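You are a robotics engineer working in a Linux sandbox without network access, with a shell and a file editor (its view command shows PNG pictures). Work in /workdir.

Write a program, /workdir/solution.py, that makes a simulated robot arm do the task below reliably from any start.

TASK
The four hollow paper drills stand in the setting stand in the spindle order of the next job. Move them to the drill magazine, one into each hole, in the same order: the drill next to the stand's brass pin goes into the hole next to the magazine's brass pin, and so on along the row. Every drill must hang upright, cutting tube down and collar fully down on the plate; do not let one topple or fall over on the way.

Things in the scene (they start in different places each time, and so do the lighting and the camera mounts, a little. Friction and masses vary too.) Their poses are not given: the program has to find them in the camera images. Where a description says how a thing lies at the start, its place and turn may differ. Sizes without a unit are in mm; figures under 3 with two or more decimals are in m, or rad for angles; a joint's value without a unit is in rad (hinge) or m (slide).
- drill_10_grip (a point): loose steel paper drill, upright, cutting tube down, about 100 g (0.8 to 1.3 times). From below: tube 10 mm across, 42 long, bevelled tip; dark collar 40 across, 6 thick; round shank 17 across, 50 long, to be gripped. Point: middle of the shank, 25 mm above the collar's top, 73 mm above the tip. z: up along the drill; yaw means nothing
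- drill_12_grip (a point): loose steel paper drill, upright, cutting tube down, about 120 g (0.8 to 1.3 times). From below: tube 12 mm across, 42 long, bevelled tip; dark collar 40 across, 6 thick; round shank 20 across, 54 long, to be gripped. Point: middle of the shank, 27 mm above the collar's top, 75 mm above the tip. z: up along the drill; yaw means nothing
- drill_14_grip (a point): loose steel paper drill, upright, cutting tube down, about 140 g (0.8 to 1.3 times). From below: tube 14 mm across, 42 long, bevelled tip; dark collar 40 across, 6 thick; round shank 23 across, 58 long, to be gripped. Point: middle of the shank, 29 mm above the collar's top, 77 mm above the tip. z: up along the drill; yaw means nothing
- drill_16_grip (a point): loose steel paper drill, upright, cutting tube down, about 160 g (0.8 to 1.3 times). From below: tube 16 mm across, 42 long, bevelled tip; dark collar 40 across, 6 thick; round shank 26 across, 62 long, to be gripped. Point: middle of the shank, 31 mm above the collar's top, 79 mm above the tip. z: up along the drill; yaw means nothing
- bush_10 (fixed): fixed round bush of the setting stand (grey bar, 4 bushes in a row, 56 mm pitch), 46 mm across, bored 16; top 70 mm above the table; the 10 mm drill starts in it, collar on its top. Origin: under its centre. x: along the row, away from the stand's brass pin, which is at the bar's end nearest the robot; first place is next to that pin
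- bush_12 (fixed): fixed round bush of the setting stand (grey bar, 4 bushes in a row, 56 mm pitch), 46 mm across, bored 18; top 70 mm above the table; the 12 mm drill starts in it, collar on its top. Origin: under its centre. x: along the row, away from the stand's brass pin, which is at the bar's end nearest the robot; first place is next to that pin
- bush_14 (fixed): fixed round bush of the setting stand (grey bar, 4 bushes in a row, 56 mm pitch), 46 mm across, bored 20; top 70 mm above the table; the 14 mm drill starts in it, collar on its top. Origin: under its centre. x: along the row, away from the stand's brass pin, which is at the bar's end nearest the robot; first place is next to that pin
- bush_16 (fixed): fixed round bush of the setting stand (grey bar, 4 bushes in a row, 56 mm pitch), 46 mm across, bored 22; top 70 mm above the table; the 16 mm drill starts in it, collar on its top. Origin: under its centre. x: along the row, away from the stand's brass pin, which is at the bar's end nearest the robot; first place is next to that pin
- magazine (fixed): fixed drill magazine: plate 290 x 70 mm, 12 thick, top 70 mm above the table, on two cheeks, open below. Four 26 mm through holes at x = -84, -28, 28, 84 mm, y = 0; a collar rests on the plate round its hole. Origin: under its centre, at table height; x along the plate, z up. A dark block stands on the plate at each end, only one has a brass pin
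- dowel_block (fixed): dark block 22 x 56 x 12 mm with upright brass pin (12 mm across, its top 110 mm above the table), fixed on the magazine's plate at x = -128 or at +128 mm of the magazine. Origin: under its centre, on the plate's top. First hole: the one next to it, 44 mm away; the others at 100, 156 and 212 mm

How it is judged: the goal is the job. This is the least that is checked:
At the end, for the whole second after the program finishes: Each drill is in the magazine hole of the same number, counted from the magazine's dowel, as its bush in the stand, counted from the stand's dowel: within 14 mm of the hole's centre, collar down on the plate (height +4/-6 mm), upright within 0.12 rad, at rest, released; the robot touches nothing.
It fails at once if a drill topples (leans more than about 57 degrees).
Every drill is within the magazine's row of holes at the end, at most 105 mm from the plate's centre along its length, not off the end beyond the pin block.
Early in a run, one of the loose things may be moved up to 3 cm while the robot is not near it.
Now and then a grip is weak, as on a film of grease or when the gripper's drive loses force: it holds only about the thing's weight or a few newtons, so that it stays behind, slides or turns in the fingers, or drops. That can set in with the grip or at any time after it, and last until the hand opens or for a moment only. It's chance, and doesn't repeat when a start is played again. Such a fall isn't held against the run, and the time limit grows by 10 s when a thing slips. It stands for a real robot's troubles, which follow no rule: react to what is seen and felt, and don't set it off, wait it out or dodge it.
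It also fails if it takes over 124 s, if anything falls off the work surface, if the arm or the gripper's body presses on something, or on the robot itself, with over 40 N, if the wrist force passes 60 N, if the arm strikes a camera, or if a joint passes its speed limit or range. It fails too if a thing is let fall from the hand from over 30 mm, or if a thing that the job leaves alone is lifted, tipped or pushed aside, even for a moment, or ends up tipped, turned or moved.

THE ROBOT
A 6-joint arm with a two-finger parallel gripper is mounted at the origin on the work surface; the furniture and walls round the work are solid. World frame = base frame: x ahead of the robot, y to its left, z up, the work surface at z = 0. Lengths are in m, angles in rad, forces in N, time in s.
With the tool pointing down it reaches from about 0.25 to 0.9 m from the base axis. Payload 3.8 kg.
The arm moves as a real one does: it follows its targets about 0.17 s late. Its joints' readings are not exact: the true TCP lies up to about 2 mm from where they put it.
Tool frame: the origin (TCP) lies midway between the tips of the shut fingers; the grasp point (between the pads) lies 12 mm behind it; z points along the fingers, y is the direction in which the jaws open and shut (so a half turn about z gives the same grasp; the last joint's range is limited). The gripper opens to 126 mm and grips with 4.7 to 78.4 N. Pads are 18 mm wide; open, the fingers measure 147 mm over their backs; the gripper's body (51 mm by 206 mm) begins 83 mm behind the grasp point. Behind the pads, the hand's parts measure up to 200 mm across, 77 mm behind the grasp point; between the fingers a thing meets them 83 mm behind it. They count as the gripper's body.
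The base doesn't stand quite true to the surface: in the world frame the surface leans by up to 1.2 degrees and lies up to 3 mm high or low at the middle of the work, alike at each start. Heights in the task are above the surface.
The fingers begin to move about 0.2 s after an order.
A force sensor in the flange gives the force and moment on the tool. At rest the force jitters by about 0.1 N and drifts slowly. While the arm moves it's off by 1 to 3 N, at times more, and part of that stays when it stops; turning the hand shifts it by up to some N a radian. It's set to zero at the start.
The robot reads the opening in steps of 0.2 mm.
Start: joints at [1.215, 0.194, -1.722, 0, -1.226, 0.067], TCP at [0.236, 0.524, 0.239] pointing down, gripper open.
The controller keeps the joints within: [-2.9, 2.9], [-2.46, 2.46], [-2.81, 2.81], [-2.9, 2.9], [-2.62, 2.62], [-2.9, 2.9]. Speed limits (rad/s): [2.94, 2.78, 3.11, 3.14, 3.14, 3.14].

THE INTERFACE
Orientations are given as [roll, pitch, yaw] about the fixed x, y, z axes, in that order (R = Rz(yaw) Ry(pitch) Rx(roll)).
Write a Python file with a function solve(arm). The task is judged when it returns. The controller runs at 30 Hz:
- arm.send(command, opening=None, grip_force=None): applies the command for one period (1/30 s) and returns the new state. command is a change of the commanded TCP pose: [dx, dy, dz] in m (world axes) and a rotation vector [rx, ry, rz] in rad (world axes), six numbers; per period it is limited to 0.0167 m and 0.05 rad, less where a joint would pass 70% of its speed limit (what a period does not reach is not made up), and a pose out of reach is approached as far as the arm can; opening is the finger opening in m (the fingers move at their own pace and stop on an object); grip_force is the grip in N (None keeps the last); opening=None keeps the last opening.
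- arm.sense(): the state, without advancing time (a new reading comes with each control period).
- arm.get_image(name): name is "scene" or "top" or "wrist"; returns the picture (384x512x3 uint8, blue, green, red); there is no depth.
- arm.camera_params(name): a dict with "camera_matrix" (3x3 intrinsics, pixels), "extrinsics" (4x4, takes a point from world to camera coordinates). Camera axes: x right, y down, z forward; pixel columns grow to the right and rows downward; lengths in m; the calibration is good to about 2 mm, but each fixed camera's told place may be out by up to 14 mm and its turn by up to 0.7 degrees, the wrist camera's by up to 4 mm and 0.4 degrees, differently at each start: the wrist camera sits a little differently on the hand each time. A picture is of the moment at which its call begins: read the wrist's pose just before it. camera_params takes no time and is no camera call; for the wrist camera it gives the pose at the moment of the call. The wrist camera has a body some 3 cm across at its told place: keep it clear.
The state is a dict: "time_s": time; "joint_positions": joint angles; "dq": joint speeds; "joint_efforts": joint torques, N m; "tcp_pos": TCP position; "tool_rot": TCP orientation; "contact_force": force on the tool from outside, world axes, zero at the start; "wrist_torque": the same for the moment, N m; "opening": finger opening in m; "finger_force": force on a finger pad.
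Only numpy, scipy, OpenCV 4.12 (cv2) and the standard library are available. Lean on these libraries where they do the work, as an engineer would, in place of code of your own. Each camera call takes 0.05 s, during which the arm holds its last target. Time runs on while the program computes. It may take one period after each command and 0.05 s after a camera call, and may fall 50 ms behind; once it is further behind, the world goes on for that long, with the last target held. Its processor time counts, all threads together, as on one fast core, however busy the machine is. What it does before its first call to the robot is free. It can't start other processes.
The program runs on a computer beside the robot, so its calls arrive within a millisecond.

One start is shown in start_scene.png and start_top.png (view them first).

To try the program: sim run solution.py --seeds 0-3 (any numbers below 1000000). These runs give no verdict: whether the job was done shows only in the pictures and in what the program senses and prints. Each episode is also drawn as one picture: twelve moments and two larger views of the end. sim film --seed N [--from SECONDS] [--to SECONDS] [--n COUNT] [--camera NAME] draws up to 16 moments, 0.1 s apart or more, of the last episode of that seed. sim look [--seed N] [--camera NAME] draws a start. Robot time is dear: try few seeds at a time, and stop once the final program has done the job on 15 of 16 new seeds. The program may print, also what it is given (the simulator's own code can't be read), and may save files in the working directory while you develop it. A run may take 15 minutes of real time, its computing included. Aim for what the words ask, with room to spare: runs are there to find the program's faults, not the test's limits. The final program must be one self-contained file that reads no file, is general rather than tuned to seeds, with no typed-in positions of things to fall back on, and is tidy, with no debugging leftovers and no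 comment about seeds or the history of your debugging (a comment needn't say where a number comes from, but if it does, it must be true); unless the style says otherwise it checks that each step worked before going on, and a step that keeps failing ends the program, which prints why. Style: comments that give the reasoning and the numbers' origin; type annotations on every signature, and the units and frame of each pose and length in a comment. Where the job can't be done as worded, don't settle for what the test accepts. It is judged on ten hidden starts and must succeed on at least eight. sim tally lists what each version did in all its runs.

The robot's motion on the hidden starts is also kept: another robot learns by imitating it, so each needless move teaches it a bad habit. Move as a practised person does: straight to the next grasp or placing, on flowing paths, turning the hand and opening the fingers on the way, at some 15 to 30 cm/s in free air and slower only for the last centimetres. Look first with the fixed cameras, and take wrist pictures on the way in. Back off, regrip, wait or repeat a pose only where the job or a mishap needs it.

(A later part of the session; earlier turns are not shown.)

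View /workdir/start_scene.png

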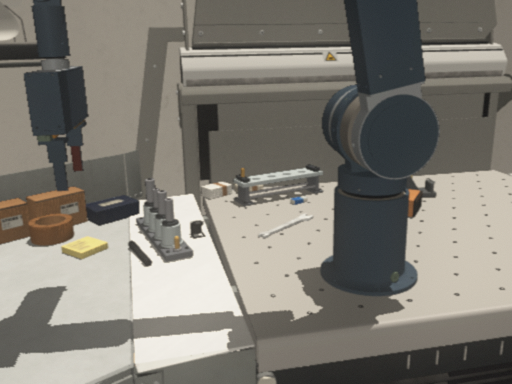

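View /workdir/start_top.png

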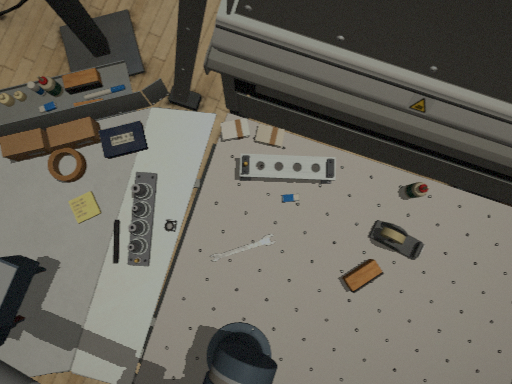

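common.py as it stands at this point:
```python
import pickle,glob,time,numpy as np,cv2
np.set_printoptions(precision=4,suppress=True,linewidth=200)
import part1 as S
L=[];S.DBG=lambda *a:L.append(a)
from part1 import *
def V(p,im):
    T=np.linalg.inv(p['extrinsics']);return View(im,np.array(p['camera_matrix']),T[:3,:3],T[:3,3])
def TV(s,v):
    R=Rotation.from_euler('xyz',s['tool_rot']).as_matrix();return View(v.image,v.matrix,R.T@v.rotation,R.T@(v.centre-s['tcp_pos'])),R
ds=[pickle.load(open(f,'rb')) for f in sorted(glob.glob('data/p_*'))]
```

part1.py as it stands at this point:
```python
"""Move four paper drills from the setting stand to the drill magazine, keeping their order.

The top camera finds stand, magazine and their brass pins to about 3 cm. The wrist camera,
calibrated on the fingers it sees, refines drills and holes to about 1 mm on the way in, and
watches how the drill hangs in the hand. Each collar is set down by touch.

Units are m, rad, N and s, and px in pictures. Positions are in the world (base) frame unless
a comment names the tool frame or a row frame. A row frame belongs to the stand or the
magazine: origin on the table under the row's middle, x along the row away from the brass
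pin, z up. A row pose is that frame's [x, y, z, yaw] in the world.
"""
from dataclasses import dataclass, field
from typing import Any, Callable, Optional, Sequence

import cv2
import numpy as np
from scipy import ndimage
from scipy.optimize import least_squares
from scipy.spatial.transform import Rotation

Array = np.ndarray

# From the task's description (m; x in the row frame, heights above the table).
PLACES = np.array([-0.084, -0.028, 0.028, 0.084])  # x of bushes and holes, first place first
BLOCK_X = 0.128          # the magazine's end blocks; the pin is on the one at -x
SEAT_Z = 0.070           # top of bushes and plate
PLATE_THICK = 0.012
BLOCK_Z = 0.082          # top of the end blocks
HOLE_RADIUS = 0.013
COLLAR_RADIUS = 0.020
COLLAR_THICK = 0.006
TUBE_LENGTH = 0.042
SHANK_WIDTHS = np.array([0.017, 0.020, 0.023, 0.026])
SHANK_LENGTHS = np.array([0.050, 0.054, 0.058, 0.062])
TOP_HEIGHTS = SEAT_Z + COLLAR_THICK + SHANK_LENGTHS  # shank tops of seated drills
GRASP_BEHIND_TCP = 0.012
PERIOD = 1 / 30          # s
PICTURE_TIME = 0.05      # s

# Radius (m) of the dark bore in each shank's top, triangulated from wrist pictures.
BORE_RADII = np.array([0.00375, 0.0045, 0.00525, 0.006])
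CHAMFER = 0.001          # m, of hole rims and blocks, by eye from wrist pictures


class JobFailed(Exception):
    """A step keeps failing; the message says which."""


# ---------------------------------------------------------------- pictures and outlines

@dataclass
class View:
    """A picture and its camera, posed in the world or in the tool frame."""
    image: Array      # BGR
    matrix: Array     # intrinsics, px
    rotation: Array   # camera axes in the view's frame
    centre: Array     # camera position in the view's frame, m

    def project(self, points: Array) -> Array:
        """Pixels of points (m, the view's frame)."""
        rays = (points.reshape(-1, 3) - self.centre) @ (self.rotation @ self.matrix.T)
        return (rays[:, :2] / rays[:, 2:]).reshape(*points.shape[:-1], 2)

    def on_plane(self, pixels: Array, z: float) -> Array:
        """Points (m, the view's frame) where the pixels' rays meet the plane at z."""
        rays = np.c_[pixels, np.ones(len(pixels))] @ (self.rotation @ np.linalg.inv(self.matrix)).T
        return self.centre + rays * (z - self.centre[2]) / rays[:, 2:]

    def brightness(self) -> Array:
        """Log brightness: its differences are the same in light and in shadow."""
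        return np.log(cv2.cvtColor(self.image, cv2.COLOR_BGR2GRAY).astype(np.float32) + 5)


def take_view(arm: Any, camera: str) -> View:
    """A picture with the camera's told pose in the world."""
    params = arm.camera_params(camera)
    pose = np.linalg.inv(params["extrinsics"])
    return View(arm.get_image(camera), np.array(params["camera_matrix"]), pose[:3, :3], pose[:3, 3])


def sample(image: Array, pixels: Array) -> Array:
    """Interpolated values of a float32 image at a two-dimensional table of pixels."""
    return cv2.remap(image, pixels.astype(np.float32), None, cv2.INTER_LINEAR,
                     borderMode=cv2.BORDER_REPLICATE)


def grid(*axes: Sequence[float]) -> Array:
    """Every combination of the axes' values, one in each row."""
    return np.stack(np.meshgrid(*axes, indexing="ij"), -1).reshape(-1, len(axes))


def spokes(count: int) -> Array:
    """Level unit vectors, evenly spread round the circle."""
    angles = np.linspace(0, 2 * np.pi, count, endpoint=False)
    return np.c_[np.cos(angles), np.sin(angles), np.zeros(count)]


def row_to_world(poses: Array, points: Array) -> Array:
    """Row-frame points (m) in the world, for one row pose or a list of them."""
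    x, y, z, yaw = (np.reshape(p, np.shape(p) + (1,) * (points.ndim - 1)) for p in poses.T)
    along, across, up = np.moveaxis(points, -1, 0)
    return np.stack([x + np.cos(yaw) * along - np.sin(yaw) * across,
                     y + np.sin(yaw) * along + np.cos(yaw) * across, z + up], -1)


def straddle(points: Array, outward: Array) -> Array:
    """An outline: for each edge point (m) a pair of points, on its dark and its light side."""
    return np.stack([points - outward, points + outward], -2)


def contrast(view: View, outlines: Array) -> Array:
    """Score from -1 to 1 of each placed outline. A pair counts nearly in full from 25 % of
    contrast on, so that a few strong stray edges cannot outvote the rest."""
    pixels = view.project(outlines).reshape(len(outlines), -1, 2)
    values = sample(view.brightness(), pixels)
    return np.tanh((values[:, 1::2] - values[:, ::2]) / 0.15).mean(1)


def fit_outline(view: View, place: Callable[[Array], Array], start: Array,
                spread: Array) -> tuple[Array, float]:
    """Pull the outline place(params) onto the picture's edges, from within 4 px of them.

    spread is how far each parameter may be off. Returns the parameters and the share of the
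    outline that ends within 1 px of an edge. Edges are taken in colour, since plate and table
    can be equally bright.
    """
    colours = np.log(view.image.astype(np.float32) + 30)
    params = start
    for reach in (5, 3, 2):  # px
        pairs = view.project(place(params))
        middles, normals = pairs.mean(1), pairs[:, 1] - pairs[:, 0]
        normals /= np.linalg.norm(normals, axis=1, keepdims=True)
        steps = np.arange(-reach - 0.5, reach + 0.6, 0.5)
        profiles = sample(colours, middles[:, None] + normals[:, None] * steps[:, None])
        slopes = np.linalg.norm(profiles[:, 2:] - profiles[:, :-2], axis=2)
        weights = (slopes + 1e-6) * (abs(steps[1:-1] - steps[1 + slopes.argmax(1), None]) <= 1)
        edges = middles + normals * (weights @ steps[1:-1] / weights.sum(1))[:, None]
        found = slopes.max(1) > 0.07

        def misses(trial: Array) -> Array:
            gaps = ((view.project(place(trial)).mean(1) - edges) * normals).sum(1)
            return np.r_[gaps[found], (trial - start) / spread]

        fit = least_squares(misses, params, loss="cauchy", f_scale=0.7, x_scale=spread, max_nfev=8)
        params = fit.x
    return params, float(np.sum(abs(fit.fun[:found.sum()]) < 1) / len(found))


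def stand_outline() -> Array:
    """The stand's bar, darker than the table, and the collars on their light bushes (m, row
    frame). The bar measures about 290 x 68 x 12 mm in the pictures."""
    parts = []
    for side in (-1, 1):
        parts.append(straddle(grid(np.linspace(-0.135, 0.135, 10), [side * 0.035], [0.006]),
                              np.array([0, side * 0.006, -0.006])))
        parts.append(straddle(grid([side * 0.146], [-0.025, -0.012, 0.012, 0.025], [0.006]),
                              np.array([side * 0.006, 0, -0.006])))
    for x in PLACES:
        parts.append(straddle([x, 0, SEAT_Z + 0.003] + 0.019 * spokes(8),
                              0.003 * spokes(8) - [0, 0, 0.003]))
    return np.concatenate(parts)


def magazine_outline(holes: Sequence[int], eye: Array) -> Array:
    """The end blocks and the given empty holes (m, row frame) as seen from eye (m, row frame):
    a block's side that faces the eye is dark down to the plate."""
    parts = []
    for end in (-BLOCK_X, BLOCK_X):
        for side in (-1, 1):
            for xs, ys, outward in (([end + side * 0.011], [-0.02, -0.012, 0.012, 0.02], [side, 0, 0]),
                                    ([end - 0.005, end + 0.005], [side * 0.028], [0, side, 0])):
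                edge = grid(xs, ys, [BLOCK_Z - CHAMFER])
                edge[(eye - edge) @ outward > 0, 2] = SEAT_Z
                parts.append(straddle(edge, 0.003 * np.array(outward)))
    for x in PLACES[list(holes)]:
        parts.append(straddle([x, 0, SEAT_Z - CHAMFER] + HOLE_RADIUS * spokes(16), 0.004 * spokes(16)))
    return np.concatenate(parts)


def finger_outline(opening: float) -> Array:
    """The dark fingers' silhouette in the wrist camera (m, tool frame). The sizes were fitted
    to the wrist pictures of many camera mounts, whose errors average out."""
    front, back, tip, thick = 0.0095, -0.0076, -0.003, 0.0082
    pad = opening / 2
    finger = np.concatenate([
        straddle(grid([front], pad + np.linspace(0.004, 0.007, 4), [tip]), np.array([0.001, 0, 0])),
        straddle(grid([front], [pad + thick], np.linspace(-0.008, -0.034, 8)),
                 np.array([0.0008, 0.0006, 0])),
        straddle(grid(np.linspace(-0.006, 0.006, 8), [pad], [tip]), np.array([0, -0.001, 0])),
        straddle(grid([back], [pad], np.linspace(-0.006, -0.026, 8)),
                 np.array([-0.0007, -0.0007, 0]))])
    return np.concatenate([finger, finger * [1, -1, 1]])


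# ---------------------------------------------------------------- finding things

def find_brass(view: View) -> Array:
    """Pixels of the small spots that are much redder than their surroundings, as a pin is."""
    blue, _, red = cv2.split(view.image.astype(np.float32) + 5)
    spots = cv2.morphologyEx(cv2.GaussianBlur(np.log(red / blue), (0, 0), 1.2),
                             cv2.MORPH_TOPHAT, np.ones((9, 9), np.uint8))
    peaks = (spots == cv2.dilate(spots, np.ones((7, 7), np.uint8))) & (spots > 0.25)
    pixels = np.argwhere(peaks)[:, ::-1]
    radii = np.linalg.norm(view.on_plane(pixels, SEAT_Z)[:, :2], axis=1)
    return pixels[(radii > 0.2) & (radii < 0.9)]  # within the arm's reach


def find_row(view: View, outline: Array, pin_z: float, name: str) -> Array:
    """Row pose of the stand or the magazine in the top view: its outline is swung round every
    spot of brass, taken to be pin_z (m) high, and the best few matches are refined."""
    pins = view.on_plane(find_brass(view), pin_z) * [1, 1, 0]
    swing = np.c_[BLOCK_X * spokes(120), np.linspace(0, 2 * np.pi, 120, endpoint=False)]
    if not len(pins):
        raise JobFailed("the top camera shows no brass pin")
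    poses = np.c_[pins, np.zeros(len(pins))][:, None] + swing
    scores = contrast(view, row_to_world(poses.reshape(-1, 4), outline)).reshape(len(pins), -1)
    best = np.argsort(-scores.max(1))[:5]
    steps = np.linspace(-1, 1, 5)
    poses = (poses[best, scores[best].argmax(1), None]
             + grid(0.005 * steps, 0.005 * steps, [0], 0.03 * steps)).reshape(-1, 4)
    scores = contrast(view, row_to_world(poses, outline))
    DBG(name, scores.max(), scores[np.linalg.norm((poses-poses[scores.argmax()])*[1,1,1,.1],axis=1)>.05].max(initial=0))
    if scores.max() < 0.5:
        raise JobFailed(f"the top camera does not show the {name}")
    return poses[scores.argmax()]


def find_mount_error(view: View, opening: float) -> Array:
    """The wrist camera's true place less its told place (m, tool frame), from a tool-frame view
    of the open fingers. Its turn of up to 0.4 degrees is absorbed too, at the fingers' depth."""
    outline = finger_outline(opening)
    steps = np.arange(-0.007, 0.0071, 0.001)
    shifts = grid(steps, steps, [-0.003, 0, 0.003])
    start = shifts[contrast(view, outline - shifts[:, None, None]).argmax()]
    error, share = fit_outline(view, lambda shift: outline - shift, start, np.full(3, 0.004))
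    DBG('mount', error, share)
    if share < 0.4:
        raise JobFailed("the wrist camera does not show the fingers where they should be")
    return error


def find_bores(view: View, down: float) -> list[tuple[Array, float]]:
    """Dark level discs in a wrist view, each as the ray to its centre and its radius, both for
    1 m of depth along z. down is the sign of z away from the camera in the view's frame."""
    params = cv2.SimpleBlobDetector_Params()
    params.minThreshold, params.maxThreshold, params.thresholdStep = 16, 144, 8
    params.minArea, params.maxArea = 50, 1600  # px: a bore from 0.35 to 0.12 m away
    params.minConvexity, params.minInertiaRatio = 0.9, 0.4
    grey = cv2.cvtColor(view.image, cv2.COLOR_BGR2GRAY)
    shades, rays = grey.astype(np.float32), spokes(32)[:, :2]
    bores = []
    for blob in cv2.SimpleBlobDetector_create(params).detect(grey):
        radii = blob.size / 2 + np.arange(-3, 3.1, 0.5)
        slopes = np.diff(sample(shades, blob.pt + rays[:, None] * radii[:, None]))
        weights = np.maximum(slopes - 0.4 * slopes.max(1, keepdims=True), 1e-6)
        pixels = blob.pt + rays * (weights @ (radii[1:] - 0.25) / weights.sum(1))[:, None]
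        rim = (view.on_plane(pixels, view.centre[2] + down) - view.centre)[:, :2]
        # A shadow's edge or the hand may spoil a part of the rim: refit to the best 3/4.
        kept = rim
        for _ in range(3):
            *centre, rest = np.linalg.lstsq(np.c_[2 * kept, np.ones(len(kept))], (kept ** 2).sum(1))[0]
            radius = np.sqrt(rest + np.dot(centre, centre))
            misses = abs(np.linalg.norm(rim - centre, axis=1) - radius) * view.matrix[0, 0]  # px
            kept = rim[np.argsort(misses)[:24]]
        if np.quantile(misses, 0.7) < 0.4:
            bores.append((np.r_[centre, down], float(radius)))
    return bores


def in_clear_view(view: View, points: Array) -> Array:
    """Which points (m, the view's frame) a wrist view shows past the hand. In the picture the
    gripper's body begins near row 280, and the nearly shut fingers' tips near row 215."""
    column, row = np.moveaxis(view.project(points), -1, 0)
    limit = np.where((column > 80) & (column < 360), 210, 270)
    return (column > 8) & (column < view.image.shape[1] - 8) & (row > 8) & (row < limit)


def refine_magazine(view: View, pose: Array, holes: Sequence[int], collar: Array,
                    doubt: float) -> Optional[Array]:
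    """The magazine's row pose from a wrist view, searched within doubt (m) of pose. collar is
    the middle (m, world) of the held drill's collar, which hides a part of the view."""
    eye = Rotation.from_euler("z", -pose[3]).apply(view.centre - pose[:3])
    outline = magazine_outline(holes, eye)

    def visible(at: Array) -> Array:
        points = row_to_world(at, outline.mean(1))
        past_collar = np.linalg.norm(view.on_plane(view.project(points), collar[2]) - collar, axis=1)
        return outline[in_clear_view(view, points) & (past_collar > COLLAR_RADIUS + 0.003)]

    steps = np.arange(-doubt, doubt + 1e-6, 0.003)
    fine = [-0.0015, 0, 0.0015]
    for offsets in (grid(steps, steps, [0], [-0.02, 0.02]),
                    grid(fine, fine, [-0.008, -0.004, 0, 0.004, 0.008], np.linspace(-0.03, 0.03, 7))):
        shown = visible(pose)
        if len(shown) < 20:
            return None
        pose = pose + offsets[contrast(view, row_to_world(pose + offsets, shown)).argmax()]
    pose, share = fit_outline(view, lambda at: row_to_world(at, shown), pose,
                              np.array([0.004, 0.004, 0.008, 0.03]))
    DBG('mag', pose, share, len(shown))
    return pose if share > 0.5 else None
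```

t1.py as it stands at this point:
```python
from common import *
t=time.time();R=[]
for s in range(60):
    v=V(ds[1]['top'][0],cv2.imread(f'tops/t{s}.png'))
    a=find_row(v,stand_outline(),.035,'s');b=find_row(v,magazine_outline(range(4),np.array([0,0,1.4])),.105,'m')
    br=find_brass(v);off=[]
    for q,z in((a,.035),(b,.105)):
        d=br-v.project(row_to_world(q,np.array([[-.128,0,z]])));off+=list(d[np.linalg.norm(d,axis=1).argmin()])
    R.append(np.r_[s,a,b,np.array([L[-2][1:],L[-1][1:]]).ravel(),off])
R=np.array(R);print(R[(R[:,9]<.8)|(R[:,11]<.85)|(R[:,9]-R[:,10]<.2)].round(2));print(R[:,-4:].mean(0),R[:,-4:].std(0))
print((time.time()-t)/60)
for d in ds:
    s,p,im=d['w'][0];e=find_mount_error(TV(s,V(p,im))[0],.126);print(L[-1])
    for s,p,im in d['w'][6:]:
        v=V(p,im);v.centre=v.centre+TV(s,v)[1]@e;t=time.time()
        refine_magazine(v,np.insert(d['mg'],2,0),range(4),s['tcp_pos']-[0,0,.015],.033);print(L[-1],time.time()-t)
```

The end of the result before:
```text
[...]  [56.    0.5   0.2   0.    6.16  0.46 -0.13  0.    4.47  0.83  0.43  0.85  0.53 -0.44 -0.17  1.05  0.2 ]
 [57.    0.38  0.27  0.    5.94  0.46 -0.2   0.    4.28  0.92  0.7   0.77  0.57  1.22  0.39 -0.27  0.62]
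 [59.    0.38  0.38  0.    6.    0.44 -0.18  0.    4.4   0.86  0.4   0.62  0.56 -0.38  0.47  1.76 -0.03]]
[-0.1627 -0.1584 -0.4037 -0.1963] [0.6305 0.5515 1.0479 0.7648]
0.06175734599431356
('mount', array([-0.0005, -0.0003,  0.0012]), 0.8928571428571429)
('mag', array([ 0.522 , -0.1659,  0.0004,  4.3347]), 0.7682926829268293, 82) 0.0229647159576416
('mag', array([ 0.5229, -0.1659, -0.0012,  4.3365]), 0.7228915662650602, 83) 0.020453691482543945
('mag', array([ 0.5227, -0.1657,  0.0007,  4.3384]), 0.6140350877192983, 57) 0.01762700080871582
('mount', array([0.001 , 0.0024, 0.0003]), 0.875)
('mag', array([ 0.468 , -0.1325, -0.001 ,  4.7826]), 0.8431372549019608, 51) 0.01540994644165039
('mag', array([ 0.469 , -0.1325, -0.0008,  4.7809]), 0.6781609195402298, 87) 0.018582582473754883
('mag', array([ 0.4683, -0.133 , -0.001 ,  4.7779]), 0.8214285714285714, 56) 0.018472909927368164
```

```bash
cd /workdir; for s in $(seq 60 119); do p=$(sim look --seed $s --camera top | awk '{print $2}'); mv $p tops/t$s.png; done
python3 - <<'E'
s=open('part1.py').read()
s=s.replace("def magazine_outline(holes: Sequence[int], eye: Array)","def magazine_outline(holes: Sequence[int], eye: Array, per_hole: int)")
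s=s.replace("""        parts.append(straddle([x, 0, SEAT_Z - CHAMFER] + HOLE_RADIUS * spokes(16), 0.004 * spokes(16)))""","""        parts.append(straddle([x, 0, SEAT_Z - CHAMFER] + HOLE_RADIUS * spokes(per_hole),
                              0.003 * spokes(per_hole)))""")
s=s.replace("magazine_outline(holes, eye)","magazine_outline(holes, eye, 16)")
s=s.replace("    DBG(name, scores.max(), scores[np.linalg.norm((poses-poses[scores.argmax()])*[1,1,1,.1],axis=1)>.05].max(initial=0))","    s2=scores*(np.linalg.norm((poses-poses[scores.argmax()])*[1,1,1,.1],axis=1)>.02);DBG(name, scores.max(), s2.max(), poses[s2.argmax()])")
open('part1.py','w').write(s)
E
cat > t1.py <<'E'
from common import *
for n,z in ((4,.105),(4,.09),(8,.09)):
  R=[]
  for s in range(120):
    v=V(ds[1]['top'][0],cv2.imread(f'tops/t{s}.png'))
    a=find_row(v,stand_outline(),.035,'s');b=find_row(v,magazine_outline(range(4),np.array([0,0,1.4]),n),z,'m')
    R.append(np.r_[s,a,b,L[-2][1:3],L[-1][1:3],L[-2][3],L[-1][3]])
  R=np.array(R);print(n,z,np.sort(R[:,11])[:10],R[:,12].max())
print(R[(R[:,9]<.75)|(R[:,9]-R[:,10]<.2)].round(2))
cv2.imwrite('m.png',np.vstack([np.hstack([cv2.resize(cv2.imread(f'tops/t{s}.png')[100:240,130:370],None,fx=4,fy=4,interpolation=cv2.INTER_CUBIC) for s in q]) for q in((4,5),(12,59))]))
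E
OMP_NUM_THREADS=1 python3 t1.py
```

View /workdir/m.png

```text
4 0.105 [0.5036 0.5096 0.5196 0.5478 0.596  0.599  0.617  0.6218 0.6493 0.6684] 0.7377875447273254
4 0.09 [0.6167 0.6514 0.6932 0.7116 0.712  0.7432 0.7452 0.7551 0.7559 0.763 ] 0.7450952529907227
8 0.09 [0.6062 0.6834 0.6842 0.6878 0.6933 0.7243 0.7453 0.7478 0.7533 0.7645] 0.7822985053062439
[[ 5.    0.58  0.16  0.    5.95  0.51 -0.15  0.    1.59  0.7   0.67  0.78  0.44  0.14  0.85  0.    1.56  0.2   0.22  0.    2.81]
 [24.    0.5   0.21  0.    6.04  0.45 -0.13  0.    4.36  0.88  0.82  0.96  0.51  0.06  0.86  0.    1.56  0.64  0.51  0.    1.77]
 [46.    0.42  0.24  0.    6.11  0.49 -0.09  0.    1.19  0.87  0.76  0.97  0.49  0.16  0.85  0.    1.56  0.32  0.17  0.    2.81]
 [54.    0.43  0.34  0.    6.06  0.4  -0.18  0.    4.76  0.88  0.71  0.76  0.44  0.07  0.87  0.    1.55  0.08  0.83  0.    1.56]
 [72.    0.56  0.19  0.    5.86  0.47 -0.11  0.    4.52  0.8   0.6   0.92  0.37  0.12  0.82  0.    1.55  0.49 -0.    0.    4.42]
 [73.    0.49  0.23  0.    6.25  0.43 -0.21  0.    4.54  0.74  0.37  0.95  0.46  0.63  0.61  0.    0.68  0.66  0.46  0.    6.21]]
```

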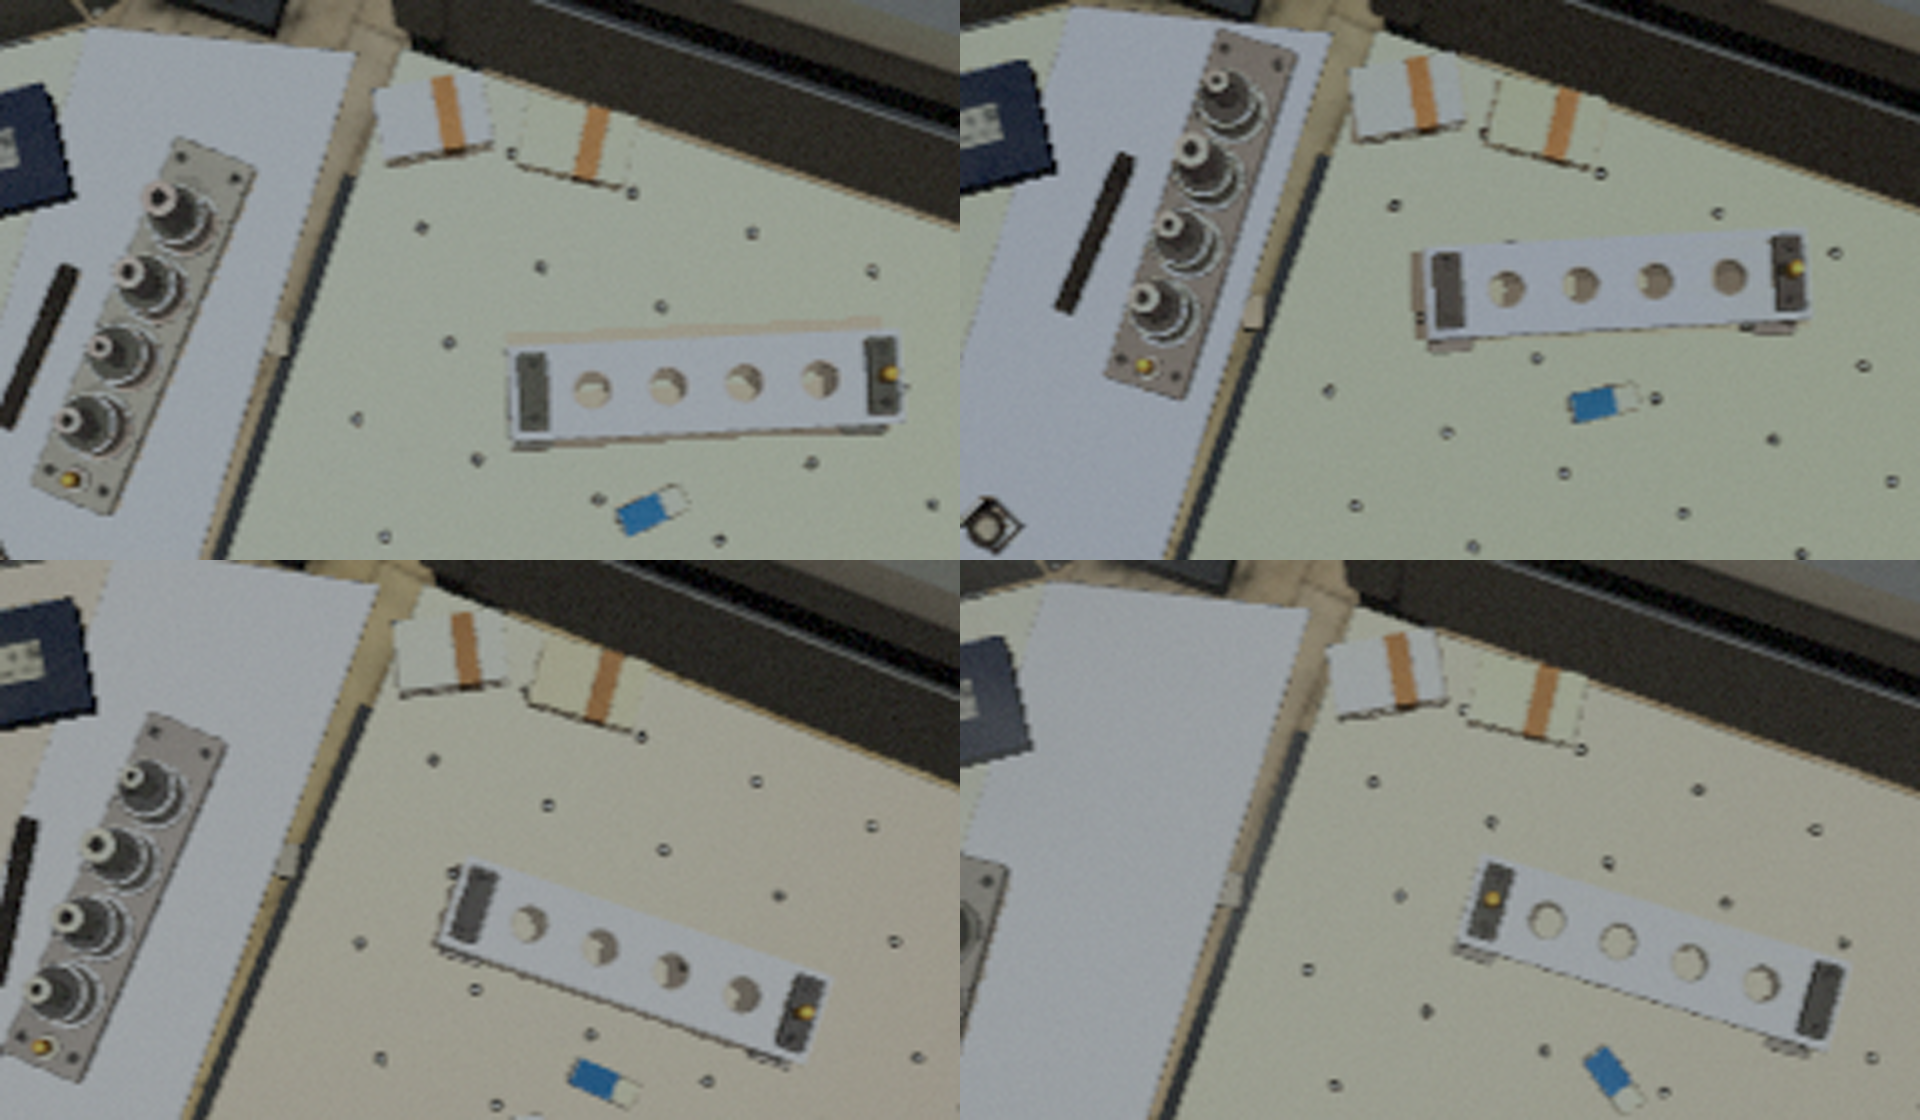

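```bash
cd /workdir; python3 - <<'E'
s=open('part1.py').read()
a=s.index('def find_brass');b=s.index("    s2=scores")
s=s[:a]+'''def find_brass(view: View) -> Array:
    """Pixels of the 16 small spots within the arm's reach that stand out most as pins would:
    redder than their surroundings."""
    blue, _, red = cv2.split(view.image.astype(np.float32) + 15)
    spots = cv2.morphologyEx(cv2.GaussianBlur(np.log(red / blue), (0, 0), 1.2),
                             cv2.MORPH_TOPHAT, np.ones((9, 9), np.uint8))
    peaks = spots == cv2.dilate(spots, np.ones((7, 7), np.uint8))
    pixels = np.argwhere(peaks)[np.argsort(-spots[peaks]), ::-1]
    radii = np.linalg.norm(view.on_plane(pixels, SEAT_Z)[:, :2], axis=1)
    return pixels[(radii > 0.2) & (radii < REACH[1])][:16]


def find_row(view: View, outline: Array, pin_z: float, name: str) -> Array:
    """Row pose of the stand or the magazine in the top view: its outline is swung round every
    spot of brass, taken to be pin_z (m) high, and the best few matches are refined. Both have
    their pin about BLOCK_X from the middle; 4 mm either way cover a pixel's error."""
    pins = view.on_plane(find_brass(view), pin_z) * [1, 1, 0]
    arm, yaw = grid(BLOCK_X + np.array([-0.004, 0, 0.004]), np.radians(np.arange(0, 360, 2))).T
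    swing = np.c_[arm * np.cos(yaw), arm * np.sin(yaw), 0 * arm, yaw]
    poses = np.c_[pins, np.zeros(len(pins))][:, None] + swing
    listed = poses.reshape(-1, 4)
    radii = np.linalg.norm(row_to_world(listed, grid(PLACES, [0], [0])), axis=2)
    reachable = (radii.min(1) > REACH[0]) & (radii.max(1) < REACH[1])
    scores = (reachable * contrast(view, row_to_world(listed, outline))).reshape(len(pins), -1)
    best = np.argsort(-scores.max(1))[:4]
    steps = np.linspace(-1, 1, 5)
    poses = (poses[best, scores[best].argmax(1), None]
             + grid(0.004 * steps, 0.004 * steps, [0], 0.03 * steps)).reshape(-1, 4)
    scores = contrast(view, row_to_world(poses, outline))
'''+s[b:]
s=s.replace("GRASP_BEHIND_TCP = 0.012\n","GRASP_BEHIND_TCP = 0.012\nREACH = (0.25, 0.9)      # from the base axis\n")
open('part1.py','w').write(s)
E
cat > t1.py <<'E'
from common import *
for n,z in ((4,.095),(8,.095)):
  R=[];t=time.time()
  for s in range(120):
    v=V(ds[1]['top'][0],cv2.imread(f'tops/t{s}.png'))
    a=find_row(v,stand_outline(),.03,'s');b=find_row(v,magazine_outline(range(4),np.array([0,0,1.4]),n),z,'m')
    br=find_brass(v);rk=[np.linalg.norm(br-v.project(row_to_world(q,np.array([[-.128,0,zz]]))),axis=1).argmin() for q,zz in((a,.03),(b,z))]
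    R.append(np.r_[s,a,b,L[-2][1:3],L[-1][1:3],rk])
  R=np.array(R);print(n,z,np.sort(R[:,11])[:6],np.sort(R[:,11]-R[:,12])[:6],np.sort(R[:,9]-R[:,10])[:6],(time.time()-t)/120);print(R.min(0),R.max(0),sep='\n')
E
OMP_NUM_THREADS=1 python3 t1.py
```

```text
4 0.095 [0.6765 0.7016 0.705  0.706  0.7448 0.7573] [0.0123 0.0695 0.0704 0.0896 0.0964 0.1067] [0.3357 0.3571 0.362  0.3685 0.3699 0.3738] 0.07640492717425028
[ 0.      0.3712  0.1608  0.      5.7945  0.3644 -0.2704  0.      1.0472  0.7334  0.2824  0.6765  0.4     2.      1.    ]
[119.       0.5812   0.3839   0.       6.2633   0.5502   0.2154   0.       6.0538   0.9693   0.5375   0.9968   0.8112  14.      13.    ]
8 0.095 [0.6109 0.6773 0.6871 0.6939 0.7283 0.7343] [0.0194 0.0275 0.0557 0.0776 0.0823 0.0935] [0.3357 0.3571 0.362  0.3685 0.3699 0.3738] 0.08894562323888143
[ 0.      0.3712  0.1608  0.      5.7945  0.3644 -0.2704  0.      1.0472  0.7334  0.2824  0.6109  0.3313  2.      1.    ]
[119.       0.5812   0.3839   0.       6.2633   0.5502  -0.0469   0.       4.852    0.9693   0.5375   0.9957   0.8066  14.      12.    ]
```

```bash
cd /workdir; python3 - <<'E'
s=open('part1.py').read()
a=s.index('def find_brass');b=s.index("    peaks = ")
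s=s[:a]+'''def find_brass(view: View) -> Array:
    """Pixels of the 8 spots within the arm's reach that look most like a pin: redder than all
    of a ring of 5 px (15 mm) round them, which a stripe of tape or a wooden edge is not."""
    blue, _, red = cv2.split(view.image.astype(np.float32) + 15)
    redness = cv2.GaussianBlur(np.log(red / blue), (0, 0), 1.2)
    spots = redness - cv2.dilate(redness, cv2.circle(np.zeros((11, 11), np.uint8), (5, 5), 5, 1))
'''+s[b:]
s=s.replace("[:16]","[:8]")
open('part1.py','w').write(s)
E
OMP_NUM_THREADS=1 python3 t1.py
```

```text
4 0.095 [0.6765 0.705  0.706  0.7223 0.7448 0.7573] [0.0237 0.033  0.0695 0.0704 0.0896 0.0964] [0.2818 0.2963 0.3129 0.3236 0.33   0.3357] 0.05255896051724752
[ 0.      0.3712  0.1608  0.      5.7945  0.3644 -0.2704  0.      1.0472  0.7334  0.2518  0.6765  0.3664  0.      0.    ]
[119.       0.5812   0.3839   0.       6.2633   0.5502   0.2154   0.       6.0538   0.9693   0.6102   0.9968   0.8112   1.       2.    ]
8 0.095 [0.6109 0.6773 0.6871 0.6939 0.7283 0.7343] [0.0194 0.0275 0.0557 0.0776 0.0823 0.0935] [0.2818 0.2963 0.3129 0.3236 0.33   0.3357] 0.05766569574673971
[ 0.      0.3712  0.1608  0.      5.7945  0.3644 -0.2704  0.      1.0472  0.7334  0.2518  0.6109  0.331   0.      0.    ]
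[119.       0.5812   0.3839   0.       6.2633   0.5502  -0.0469   0.       4.852    0.9693   0.6102   0.9957   0.8066   1.       2.    ]
```

```bash
cd /workdir; python3 - <<'E'
s=open('part1.py').read()
s=s.replace("def find_row(view: View, outline: Array, pin_z: float, name: str)","def find_row(view: View, outline: Array, pins: Array, name: str)")
s=s.replace("""    spot of brass, taken to be pin_z (m) high, and the best few matches are refined. Both have
    their pin about BLOCK_X from the middle; 4 mm either way cover a pixel's error.\"\"\"
    pins = view.on_plane(find_brass(view), pin_z) * [1, 1, 0]
""","""    possible pin (m, world), and the best few matches are refined. Both have their pin about
    BLOCK_X from the middle; 4 mm either way cover a pixel's error.\"\"\"
""")
s=s.replace("np.c_[pins, np.zeros(len(pins))]","np.c_[pins[:, :2], np.zeros((len(pins), 2))]")
s=s.replace('''def find_mount_error''','''def find_fixtures(view: View) -> tuple[Array, Array]:
    """Row poses of the stand and of the magazine from the top view. A pin's spot is its middle:
    96 mm above the table on the magazine and about 30 mm on the stand."""
    spots = find_brass(view)
    stand = find_row(view, stand_outline(), view.on_plane(spots, 0.03), "stand")
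    pins = view.on_plane(spots, 0.096)
    pins = pins[np.linalg.norm(pins - row_to_world(stand, np.array([-BLOCK_X, 0, 0.096])), axis=1) > 0.05]
    # Light from straight above makes the holes faint, so they get few points.
    return stand, find_row(view, magazine_outline(range(4), view.centre * UP, 6), pins, "magazine")


def find_mount_error''').replace("Array = np.ndarray\n","Array = np.ndarray\nUP = np.array([0.0, 0.0, 1.0])\n")
open('part1.py','w').write(s)
E
cat > part2.py <<'E'


@dataclass
class Stand:
    """The stand and what the wrist camera has seen of its drills."""
    pose: Array                                            # row pose from the top camera
    shift: Array = field(default_factory=lambda: np.zeros(3))  # its error (m, world)
    views: list[tuple[View, list[tuple[Array, float]], list[int]]] = field(default_factory=list)
    tops: dict[int, Array] = field(default_factory=dict)   # by place: shank's top (m, world)
    sizes: dict[int, int] = field(default_factory=dict)    # by place: index into SHANK_WIDTHS

    def match(self, shift: Array) -> tuple[float, list[tuple[int, Array, Array, float]]]:
        """Pair bores with places if the stand is off by shift (m, world). Returns a score and
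        the sightings as (place, camera position, ray, radius). Places in plain view without a
        bore count against the shift, which tells it from one that is a whole pitch out."""
        tops = row_to_world(self.pose, grid(PLACES, [0], [TOP_HEIGHTS.mean()])) + shift
        score, sightings = -10 * float(np.linalg.norm(shift)), []
        for view, bores, filled in self.views:
            depth = view.centre[2] - tops[0, 2]
            for place in filled:
                near = [(place, view.centre, ray, radius) for ray, radius in bores
                        if np.linalg.norm(view.centre + depth * ray - tops[place]) < 0.011]
                sightings += near[:1]
                score += 1 if near else -int(in_clear_view(view, tops[place]))
        return score, sightings

    def observe(self, view: View, filled: Sequence[int]) -> None:
        """Add a wrist view; filled lists the places that still hold a drill."""
        depth = view.centre[2] - TOP_HEIGHTS.mean()
        bores = [(ray, radius) for ray, radius in find_bores(view, -1)
                 if 0.85 * BORE_RADII[0] < radius * depth < 1.15 * BORE_RADII[-1]]
        self.views.append((view, bores, list(filled)))
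        nominal = row_to_world(self.pose, grid(PLACES, [0], [TOP_HEIGHTS.mean()]))
        shifts = [view.centre + depth * ray - top for ray, _ in bores for top in nominal]
        shifts = [s for s in shifts if np.linalg.norm(s) < TOP_CAMERA_DOUBT] + [self.shift]
        _, sightings = max(map(self.match, shifts), key=lambda match: match[0])
        if len(sightings) < 2:
            return
        # A bore's apparent size gives the table's height for each drill size. Sizes differ by
        # 14 % or more, some 30 mm of height, so only the right one lands near zero.
        levels = np.array([eye[2] - BORE_RADII / radius - TOP_HEIGHTS for _, eye, _, radius in sightings])
        sizes = abs(levels).argmin(1)
        level = np.median(levels[np.arange(len(sizes)), sizes])
        places = np.array([sighting[0] for sighting in sightings])
        for place, eye, ray, _ in sightings:  # the latest sighting of each place stays
            self.sizes[place] = int(np.bincount(sizes[places == place]).argmax())
            self.tops[place] = eye + ray * (eye[2] - level - TOP_HEIGHTS[self.sizes[place]])
        self.shift = np.r_[np.mean([top - nominal[p] for p, top in self.tops.items()], 0)[:2], level]
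        DBG('stand', len(bores), places, sizes, self.shift, np.array(list(self.tops.values())).ravel(), (levels[np.arange(len(sizes)), sizes]*1000).round(1)[-4:])


# ---------------------------------------------------------------- motion

TOP_CAMERA_DOUBT = 0.04  # m: 14 mm, plus 0.7 degrees at 1.4 m, plus the table's lean and a pixel
FREE_SPEED = 0.28        # m/s
ACCELERATION = 0.9       # m/s^2
TURN_RATE = 1.2          # rad/s; the controller allows 1.5
TOUCH_SPEED = 0.02       # m/s
GRIP_FORCE = 20.0        # N: ten times the heaviest drill's weight


def pointing_down(yaw: float) -> Rotation:
    """The tool's orientation with the fingers down and the camera's side at yaw (rad, world)."""
    return Rotation.from_euler("xyz", [np.pi, 0, yaw])


class Hand:
    """The arm, with its commanded pose kept here, since the controller only takes changes."""

    def __init__(self, arm: Any) -> None:
        self.arm = arm
        self.state = arm.sense()
        self.target = self.position                # m, world
        self.target_rotation = self.rotation       # world
        self.jaws = float(self.state["opening"])   # ordered opening, m
        self.mount_error = np.zeros(3)             # of the wrist camera: m, tool frame

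    @property
    def position(self) -> Array:
        """The TCP (m, world)."""
        return np.array(self.state["tcp_pos"])

    @property
    def rotation(self) -> Rotation:
        """The tool's orientation in the world."""
        return Rotation.from_euler("xyz", self.state["tool_rot"])

    def step(self, target: Array, rotation: Rotation) -> None:
        """One period towards a TCP pose (m, world), inside the controller's step limits."""
        shift = target - self.target
        turn = (rotation * self.target_rotation.inv()).as_rotvec()
        shift /= max(1.0, np.linalg.norm(shift) / 0.016)
        turn /= max(1.0, np.linalg.norm(turn) / 0.048)
        self.target = self.target + shift
        self.target_rotation = Rotation.from_rotvec(turn) * self.target_rotation
        self.state = self.arm.send(np.r_[shift, turn], opening=self.jaws, grip_force=GRIP_FORCE)

    def hold_until(self, done: Callable[[], bool], timeout: float) -> bool:
        """Hold the target until done(), for timeout (s) at most."""
        for _ in range(round(timeout / PERIOD)):
            if done():
                return True
            self.step(self.target, self.target_rotation)
        return done()

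    def look(self) -> tuple[View, View]:
        """One wrist picture, as a view in the world and as a view in the tool frame."""
        self.state = self.arm.sense()
        world = take_view(self.arm, "wrist")
        axes = self.rotation.as_matrix()
        world.centre = world.centre + axes @ self.mount_error
        return world, View(world.image, world.matrix, axes.T @ world.rotation,
                           axes.T @ (world.centre - self.position))


def line(start: Array, end: Array) -> Array:
    """Points (m, world) of a straight path, about 1 mm apart."""
    return np.linspace(start, end, 3 + int(np.linalg.norm(end - start) / 0.001))


def arch(start: Array, end: Array, leave_z: float, top_z: float, enter_z: float) -> Array:
    """Points (m, world) of a path straight up to leave_z, in a curve over top_z and straight
    down from enter_z. The bends are parabolas and take at most 12 cm of the way across."""
    leave_z = max(leave_z, start[2])
    across = (end - start) * [1, 1, 0]
    bend = across * min(0.5, 0.12 / max(np.linalg.norm(across), 1e-6))
    t = np.linspace(0, 1, 100)[:, None]
    rise = np.r_[start[:2], top_z] + t ** 2 * bend + (1 - t) ** 2 * (leave_z - top_z) * UP
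    fall = np.r_[end[:2], top_z] - (1 - t) ** 2 * bend + t ** 2 * (enter_z - top_z) * UP
    return np.concatenate([line(start, rise[0]), rise, line(rise[-1], fall[0]), fall, line(fall[-1], end)])


class Move:
    """A timed run along a path. The caller may break in to look and may shift the goal without
    the arm stopping."""

    def __init__(self, hand: Hand, path: Array, rotation: Rotation, creep: float = 0.0,
                 turn_by: float = 0.8) -> None:
        """path: TCP points (m, world), the last creep (m) of which go at TOUCH_SPEED. The hand
        turns to rotation (world) over the share turn_by of the way across."""
        self.hand = hand
        self.path = path[np.r_[True, np.linalg.norm(np.diff(path, axis=0), axis=1) > 1e-7]]
        steps = np.diff(self.path, axis=0, prepend=self.path[:1])
        lengths = np.linalg.norm(steps, axis=1)
        along = np.cumsum(lengths)
        across = np.cumsum(np.linalg.norm(steps * [1, 1, 0.01], axis=1))
        share = np.clip(across / (turn_by * across[-1] + 1e-9), 0, 1)
        self.turned = share ** 2 * (3 - 2 * share)
        self.start_rotation = hand.target_rotation
        self.turn = (rotation * self.start_rotation.inv()).as_rotvec()

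        # Full speed until 8 cm from the end, then in proportion to the way left.
        speeds = np.minimum(FREE_SPEED, TOUCH_SPEED + 3.3 * np.maximum(along[-1] - along - creep, 0)
                            + (0 if creep else 0.03))
        angles = np.linalg.norm(self.turn) * np.diff(self.turned, prepend=0)
        speeds = np.minimum(speeds, TURN_RATE * lengths / (angles + 1e-9))
        speeds[[0, -1]] = 0
        gain = 2 * ACCELERATION * along  # of speed squared
        squares = np.minimum.accumulate(speeds ** 2 - gain) + gain
        squares = np.minimum.accumulate((squares + gain)[::-1])[::-1] - gain
        speeds = np.sqrt(np.maximum(squares, 1e-8))
        self.times = np.r_[0, np.cumsum(2 * lengths[1:] / (speeds[1:] + speeds[:-1]))]
        self.clock = 0.0                  # s
        self.goal = self.path[-1].copy()  # m, world
        self.offset = np.zeros(3)         # the part of the goal's shift applied so far: m, world
        self.drift = np.zeros(3)          # its last step: m, world

    def advance(self, duration: float) -> None:
        """Send the pose that lies duration (s) further on."""
        self.clock += duration
        # A near critically damped filter blends a new goal in within about 0.35 s.
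        self.drift = 0.45 * self.drift + 0.14 * (self.goal - self.path[-1] - self.offset)
        self.offset = self.offset + self.drift
        point = np.array([np.interp(self.clock, self.times, axis) for axis in self.path.T])
        turned = np.interp(self.clock, self.times, self.turned)
        self.hand.step(point + self.offset, Rotation.from_rotvec(turned * self.turn) * self.start_rotation)

    def time_left(self) -> float:
        """Seconds until the commanded pose reaches the path's end."""
        return self.times[-1] - self.clock

    def across_left(self) -> float:
        """Level distance (m) from the TCP to the goal."""
        return float(np.linalg.norm((self.goal - self.hand.position)[:2]))

    def run(self, until: Callable[[], bool] = lambda: False) -> bool:
        """Go on until the condition holds (True) or the goal has been commanded (False)."""
        while not until():
            if self.time_left() <= 0 and np.linalg.norm(self.goal - self.hand.target) < 2e-4:
                return False
            self.advance(PERIOD)
        return True

    def look(self) -> tuple[View, View]:
        """A wrist picture under way. Longer steps before and after make up for the time that
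        the target is held, so the arm keeps its pace."""
        self.advance(PERIOD + PICTURE_TIME / 2)
        views = self.hand.look()
        self.clock += PICTURE_TIME / 2
        return views


# ---------------------------------------------------------------- the job

CLEAR_Z = TOP_HEIGHTS[-1] + 0.015  # m: anything above this passes over every seated drill


class Job:
    def __init__(self, arm: Any) -> None:
        self.hand = Hand(arm)
        stand, self.magazine = find_fixtures(take_view(arm, "top"))
        self.stand = Stand(stand)
        self.hand.mount_error = find_mount_error(self.hand.look()[1], self.hand.jaws)
        holes = row_to_world(self.magazine, grid(PLACES, [0], [0]))
        self.left = [int(i) for i in np.argsort(-np.linalg.norm(holes - stand[:3], axis=1))]
        self.first = True
        self.pick_rotation = pointing_down(stand[3])
        yaw = self.magazine[3] + np.pi / 2
        self.place_rotation = pointing_down(yaw if np.cos(yaw - stand[3]) > 0 else yaw + np.pi)

    def grasp_point(self, place):
        if place not in self.stand.tops:
            return row_to_world(self.stand.pose, np.array([PLACES[place], 0, 0.092])) + self.stand.shift
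        return self.stand.tops[place] - (SHANK_LENGTHS[self.stand.sizes[place]] / 2 + GRASP_BEHIND_TCP) * UP

    def do(self, place):
        hand = self.hand
        move = Move(hand, arch(hand.target, self.grasp_point(place), CLEAR_Z, 0.23 if self.first else 0.195, CLEAR_Z), self.pick_rotation)
        move.run(lambda: hand.position[2] > CLEAR_Z-.01)
        if not self.first: move.look()
        hand.jaws = 0.046
        for d in (0.13, 0.08, 0.04, .012) if self.first else (0.03,):
            move.run(lambda: move.across_left() < d)
            self.stand.observe(move.look()[0], self.left)
            move.goal = self.grasp_point(place)
        if self.first:
            self.magazine[:2] += self.stand.shift[:2]
            DBG('magprior', self.magazine)
        size = self.stand.sizes[place]
        move.run(lambda: move.time_left() < 0.1)
        hand.jaws = 0
        move.run()
        hand.hold_until(lambda: hand.state['finger_force'] > .7*GRIP_FORCE, 1.0)
        DBG('grip', hand.state['opening'], SHANK_WIDTHS[size], hand.position - move.goal)
        zt = hand.position[2] - self.stand.tops[place][2]
        def held(v):
            b = [(v.centre + r * (zt - v.centre[2]), v.centre[2] + BORE_RADII[size] / q) for r, q in find_bores(v, 1)]
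            b = [x for x in b if np.linalg.norm(x[0][:2]) < .02]
            DBG('held', b)
            return b[0][0] if b else np.array([0, 0, zt])
        top = held(hand.look()[1])
        seat = top + (SHANK_LENGTHS[size] + COLLAR_THICK) * UP
        goal = lambda: row_to_world(self.magazine, np.array([PLACES[place], 0, SEAT_Z - .006])) - self.place_rotation.apply(seat)
        z0 = hand.target[2]
        move = Move(hand, arch(hand.target, goal(), z0 + .055, z0 + .115, z0 + .06), self.place_rotation, creep=.009)
        move.run(lambda: hand.position[2] > z0 + .01)
        held(move.look()[1])
        for d in (0.13, 0.08, 0.03):
            move.run(lambda: move.across_left() < d)
            w, t = move.look()
            held(t)
            m = refine_magazine(w, self.magazine, self.left, hand.position + hand.rotation.apply(seat - COLLAR_THICK * UP), .021 if self.first else .003)
            if m is not None and self.first:
                self.magazine = m
            move.goal = goal()
        move.run(lambda: hand.position[2] < move.goal[2] + .058)
        DBG('entry', hand.position - move.goal)
        F = []
        def touched():
            F.append(hand.state['contact_force'][2])
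            return len(F) > 4 and F[-1] - np.median(F[-12:-2]) > 4
        r = move.run(touched)
        DBG('touch', r, hand.position - move.goal)
        hand.jaws = SHANK_WIDTHS[size] + .012
        hand.step(np.r_[hand.target[:2], hand.position[2]], hand.target_rotation)
        hand.hold_until(lambda: hand.state['opening'] > SHANK_WIDTHS[size] + .004, 1)
        self.left.remove(place); self.first = False


def solve(arm: Any) -> None:
    job = Job(arm)
    for place in list(job.left):
        job.do(place)
    h = job.hand
    Move(h, line(h.target, h.target + .08 * UP), h.target_rotation).run()
    h.hold_until(lambda: False, .2); h.look()
E
cat > dbg.py <<'E'

import pickle as _pk, time as _tm, traceback as _tb
np.set_printoptions(precision=4,suppress=True,linewidth=220)
_REC={'log':[],'img':[],'dbg':[]}
def DBG(*a):
    t=_A.a.sense()['time_s'];_REC['dbg'].append((t,)+a);print('%.2f'%t,*[round(float(x),4) if isinstance(x,float) else x for x in a])
class _Arm:
    def __init__(s,a): s.a=a;s.hook=None
    def sense(s): return s.a.sense()
    def camera_params(s,n): return s.a.camera_params(n)
    def get_image(s,n):
        st=s.a.sense();p=s.a.camera_params(n);im=s.a.get_image(n);_REC['img'].append((n,st,p,im));return im
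    def send(s,c,opening=None,grip_force=None):
        st=s.a.send(c,opening=opening,grip_force=grip_force);_REC['log'].append((np.array(c),opening,st));return st
_solve=solve
def solve(arm):
    global _A
    _A=_Arm(arm)
    try: _solve(_A)
    except Exception: print(_tb.format_exc())
    finally:
        n='data/r_%06d.pkl'%(int(abs(np.array(_REC['img'][0][2]['extrinsics'])[0,3])*1e8)%1000000)
        _pk.dump(_REC,open(n,'wb'));print(n)
E
cat part1.py part2.py dbg.py > dev.py; sim run dev.py --seeds 4
```

```text
seed 4: ran (28.47 s, 0.05 s of it while the program computed)
  peaks (forces smoothed over 0.04 s; joint_speed as a share of its limit): {'wrist_N': 36.57, 'joint_speed': 0.33}
  printed:
    0.05 stand 0.9069384 0.3974028 [ 0.2617 -0.4337  0.      5.0615]
    0.05 magazine 0.8552949 0.42015687 [0.6801 0.454  0.     0.0349]
    0.15 mount [-0.0014 -0.0004 -0.0031] 0.7679
    1.98 stand 2 [0 0] [1 1] [ 0.0085 -0.0027  0.0018] [0.4711 0.2544 0.1318] [ 4.9 -1.4]
    2.17 stand 2 [0 0 0 1] [1 1 1 0] [ 0.0088 -0.0023  0.0001] [0.4713 0.2547 0.1301 0.5226 0.2317 0.1261] [ 4.9 -1.4  0.8 -0.5]
    2.32 stand 2 [0 0 0 1 0 1] [1 1 1 0 1 0] [ 0.0092 -0.0023  0.0015] [0.4717 0.2548 0.1315 0.5228 0.2317 0.1275] [ 0.8 -0.5  2.3  2.3]
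    2.32 magprior [ 0.4835 -0.1985  0.      1.5708]
    2.95 grip 0.0196 0.02 [0.0003 0.0009 0.0019]
    3.00 held [(array([ 0.0004, -0.0007, -0.0371]), np.float64(-0.03887956965820144))]
    3.45 held [(array([ 0.0001, -0.0005, -0.0371]), np.float64(-0.03867968019345702))]
    5.17 held [(array([ 0.0005, -0.0007, -0.0371]), np.float64(-0.03876273779430334))]
    5.17 mag [ 0.4867 -0.2004 -0.0019  1.5824] 0.7412 85
    5.38 held [(array([ 0.0005, -0.0007, -0.0371]), np.float64(-0.03883635947835781))]
    5.38 mag [ 0.4874 -0.2007 -0.0013  1.5827] 0.6824 85
    5.57 held [(array([ 0.0005, -0.0007, -0.0371]), np.float64(-0.03870983980208392))]
    5.57 mag [ 0.4879 -0.2009 -0.001   1.5833] 0.7857 70
    5.73 entry [0.0003 0.0005 0.0557]
    6.63 touch True [0.0003 0.0003 0.0047]
    9.37 stand 3 [0 0 0 1 0 1 1 2 3] [1 1 1 0 1 0 0 2 3] [ 0.0094 -0.0018  0.0008] [0.4716 0.2549 0.1308 0.5232 0.2325 0.1268 0.5744 0.2092 0.1348 0.6253 0.1862 0.1388] [ 2.3 -2.6  2.7 -2. ]
    10.10 grip 0.0164 0.017 [0.0002 0.0012 0.002 ]
    10.15 held [(array([ 0.0004, -0.0006, -0.035 ]), np.float64(-0.035595265523140796))]
    10.60 held [(array([-0.0001, -0.0005, -0.035 ]), np.float64(-0.03619207423743914))]
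    12.08 held [(array([ 0.0004, -0.0005, -0.035 ]), np.float64(-0.035770874704703026))]
    12.08 mag [ 0.4868 -0.2004 -0.0012  1.5749] 0.7255 51
    12.27 held [(array([ 0.0004, -0.0006, -0.035 ]), np.float64(-0.03551584033765279))]
    12.27 mag [ 0.4868 -0.2006 -0.0019  1.5838] 0.5645 62
    12.45 held [(array([ 0.0004, -0.0005, -0.035 ]), np.float64(-0.03571327399815427))]
    12.45 mag [ 0.4877 -0.2009 -0.0006  1.5852] 0.6094 64
    12.62 entry [0.0026 0.0039 0.0561]
    13.58 touch False [0.0006 0.0004 0.0035]
    16.08 stand 3 [0 0 0 1 0 1 1 2 3 2 3] [1 1 1 0 1 0 0 2 3 2 3] [ 0.0096 -0.0015 -0.0002] [0.4713 0.2551 0.1298 0.5229 0.2327 0.1258 0.5747 0.2098 0.1338 0.626  0.1866 0.1378] [ 2.7 -2.  -0.2 -0.3]
    16.75 grip 0.0226 0.023 [0.0002 0.0012 0.0021]
    16.80 held [(array([ 0.0005, -0.0006, -0.0389]), np.float64(-0.040152028957929686))]
    17.25 held [(array([-0.    , -0.0005, -0.0389]), np.float64(-0.0386214192050294))]
    18.47 held [(array([ 0.0005, -0.0006, -0.0389]), np.float64(-0.039313187339657274))]
    18.47 mag [ 0.4854 -0.2003 -0.0016  1.5731] 0.7742 31
    18.65 held [(array([ 0.0005, -0.0006, -0.0389]), np.float64(-0.03973190079440614))]
    18.65 mag [ 0.4869 -0.2006 -0.0014  1.586 ] 0.75 28
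    18.83 held [(array([ 0.0005, -0.0006, -0.0389]), np.float64(-0.03982003680404206))]
    18.83 mag [ 0.4873 -0.2005 -0.0018  1.5778] 0.7436 39
    19.03 entry [0.0019 0.0042 0.0528]
    19.87 touch True [0.0008 0.0002 0.0061]
    22.13 stand 1 [0 0 0 1 0 1 1 2 3 2 3 3] [1 1 1 0 1 0 0 2 3 2 3 3] [ 0.0096 -0.0014 -0.0003] [0.4713 0.2551 0.1297 0.5229 0.2327 0.1257 0.5747 0.2098 0.1337 0.6263 0.187  0.1377] [-2.  -0.2 -0.3 -1.8]
    22.77 grip 0.0255 0.026 [0.0003 0.0008 0.0019]
    22.82 held [(array([ 0.0005, -0.0005, -0.0411]), np.float64(-0.04014664289071099))]
    23.27 held [(array([ 0.0102,  0.0009, -0.0411]), np.float64(-0.021661514926693326))]
    24.28 held []
    24.47 held []
    24.65 held []
    24.82 entry [0.0025 0.0044 0.0578]
    25.78 touch False [0.0004 0.0004 0.0034]
    data/r_374258.pkl
seed 4 drawn, picture: /workdir/pics/film_5_4.png
1 run
```

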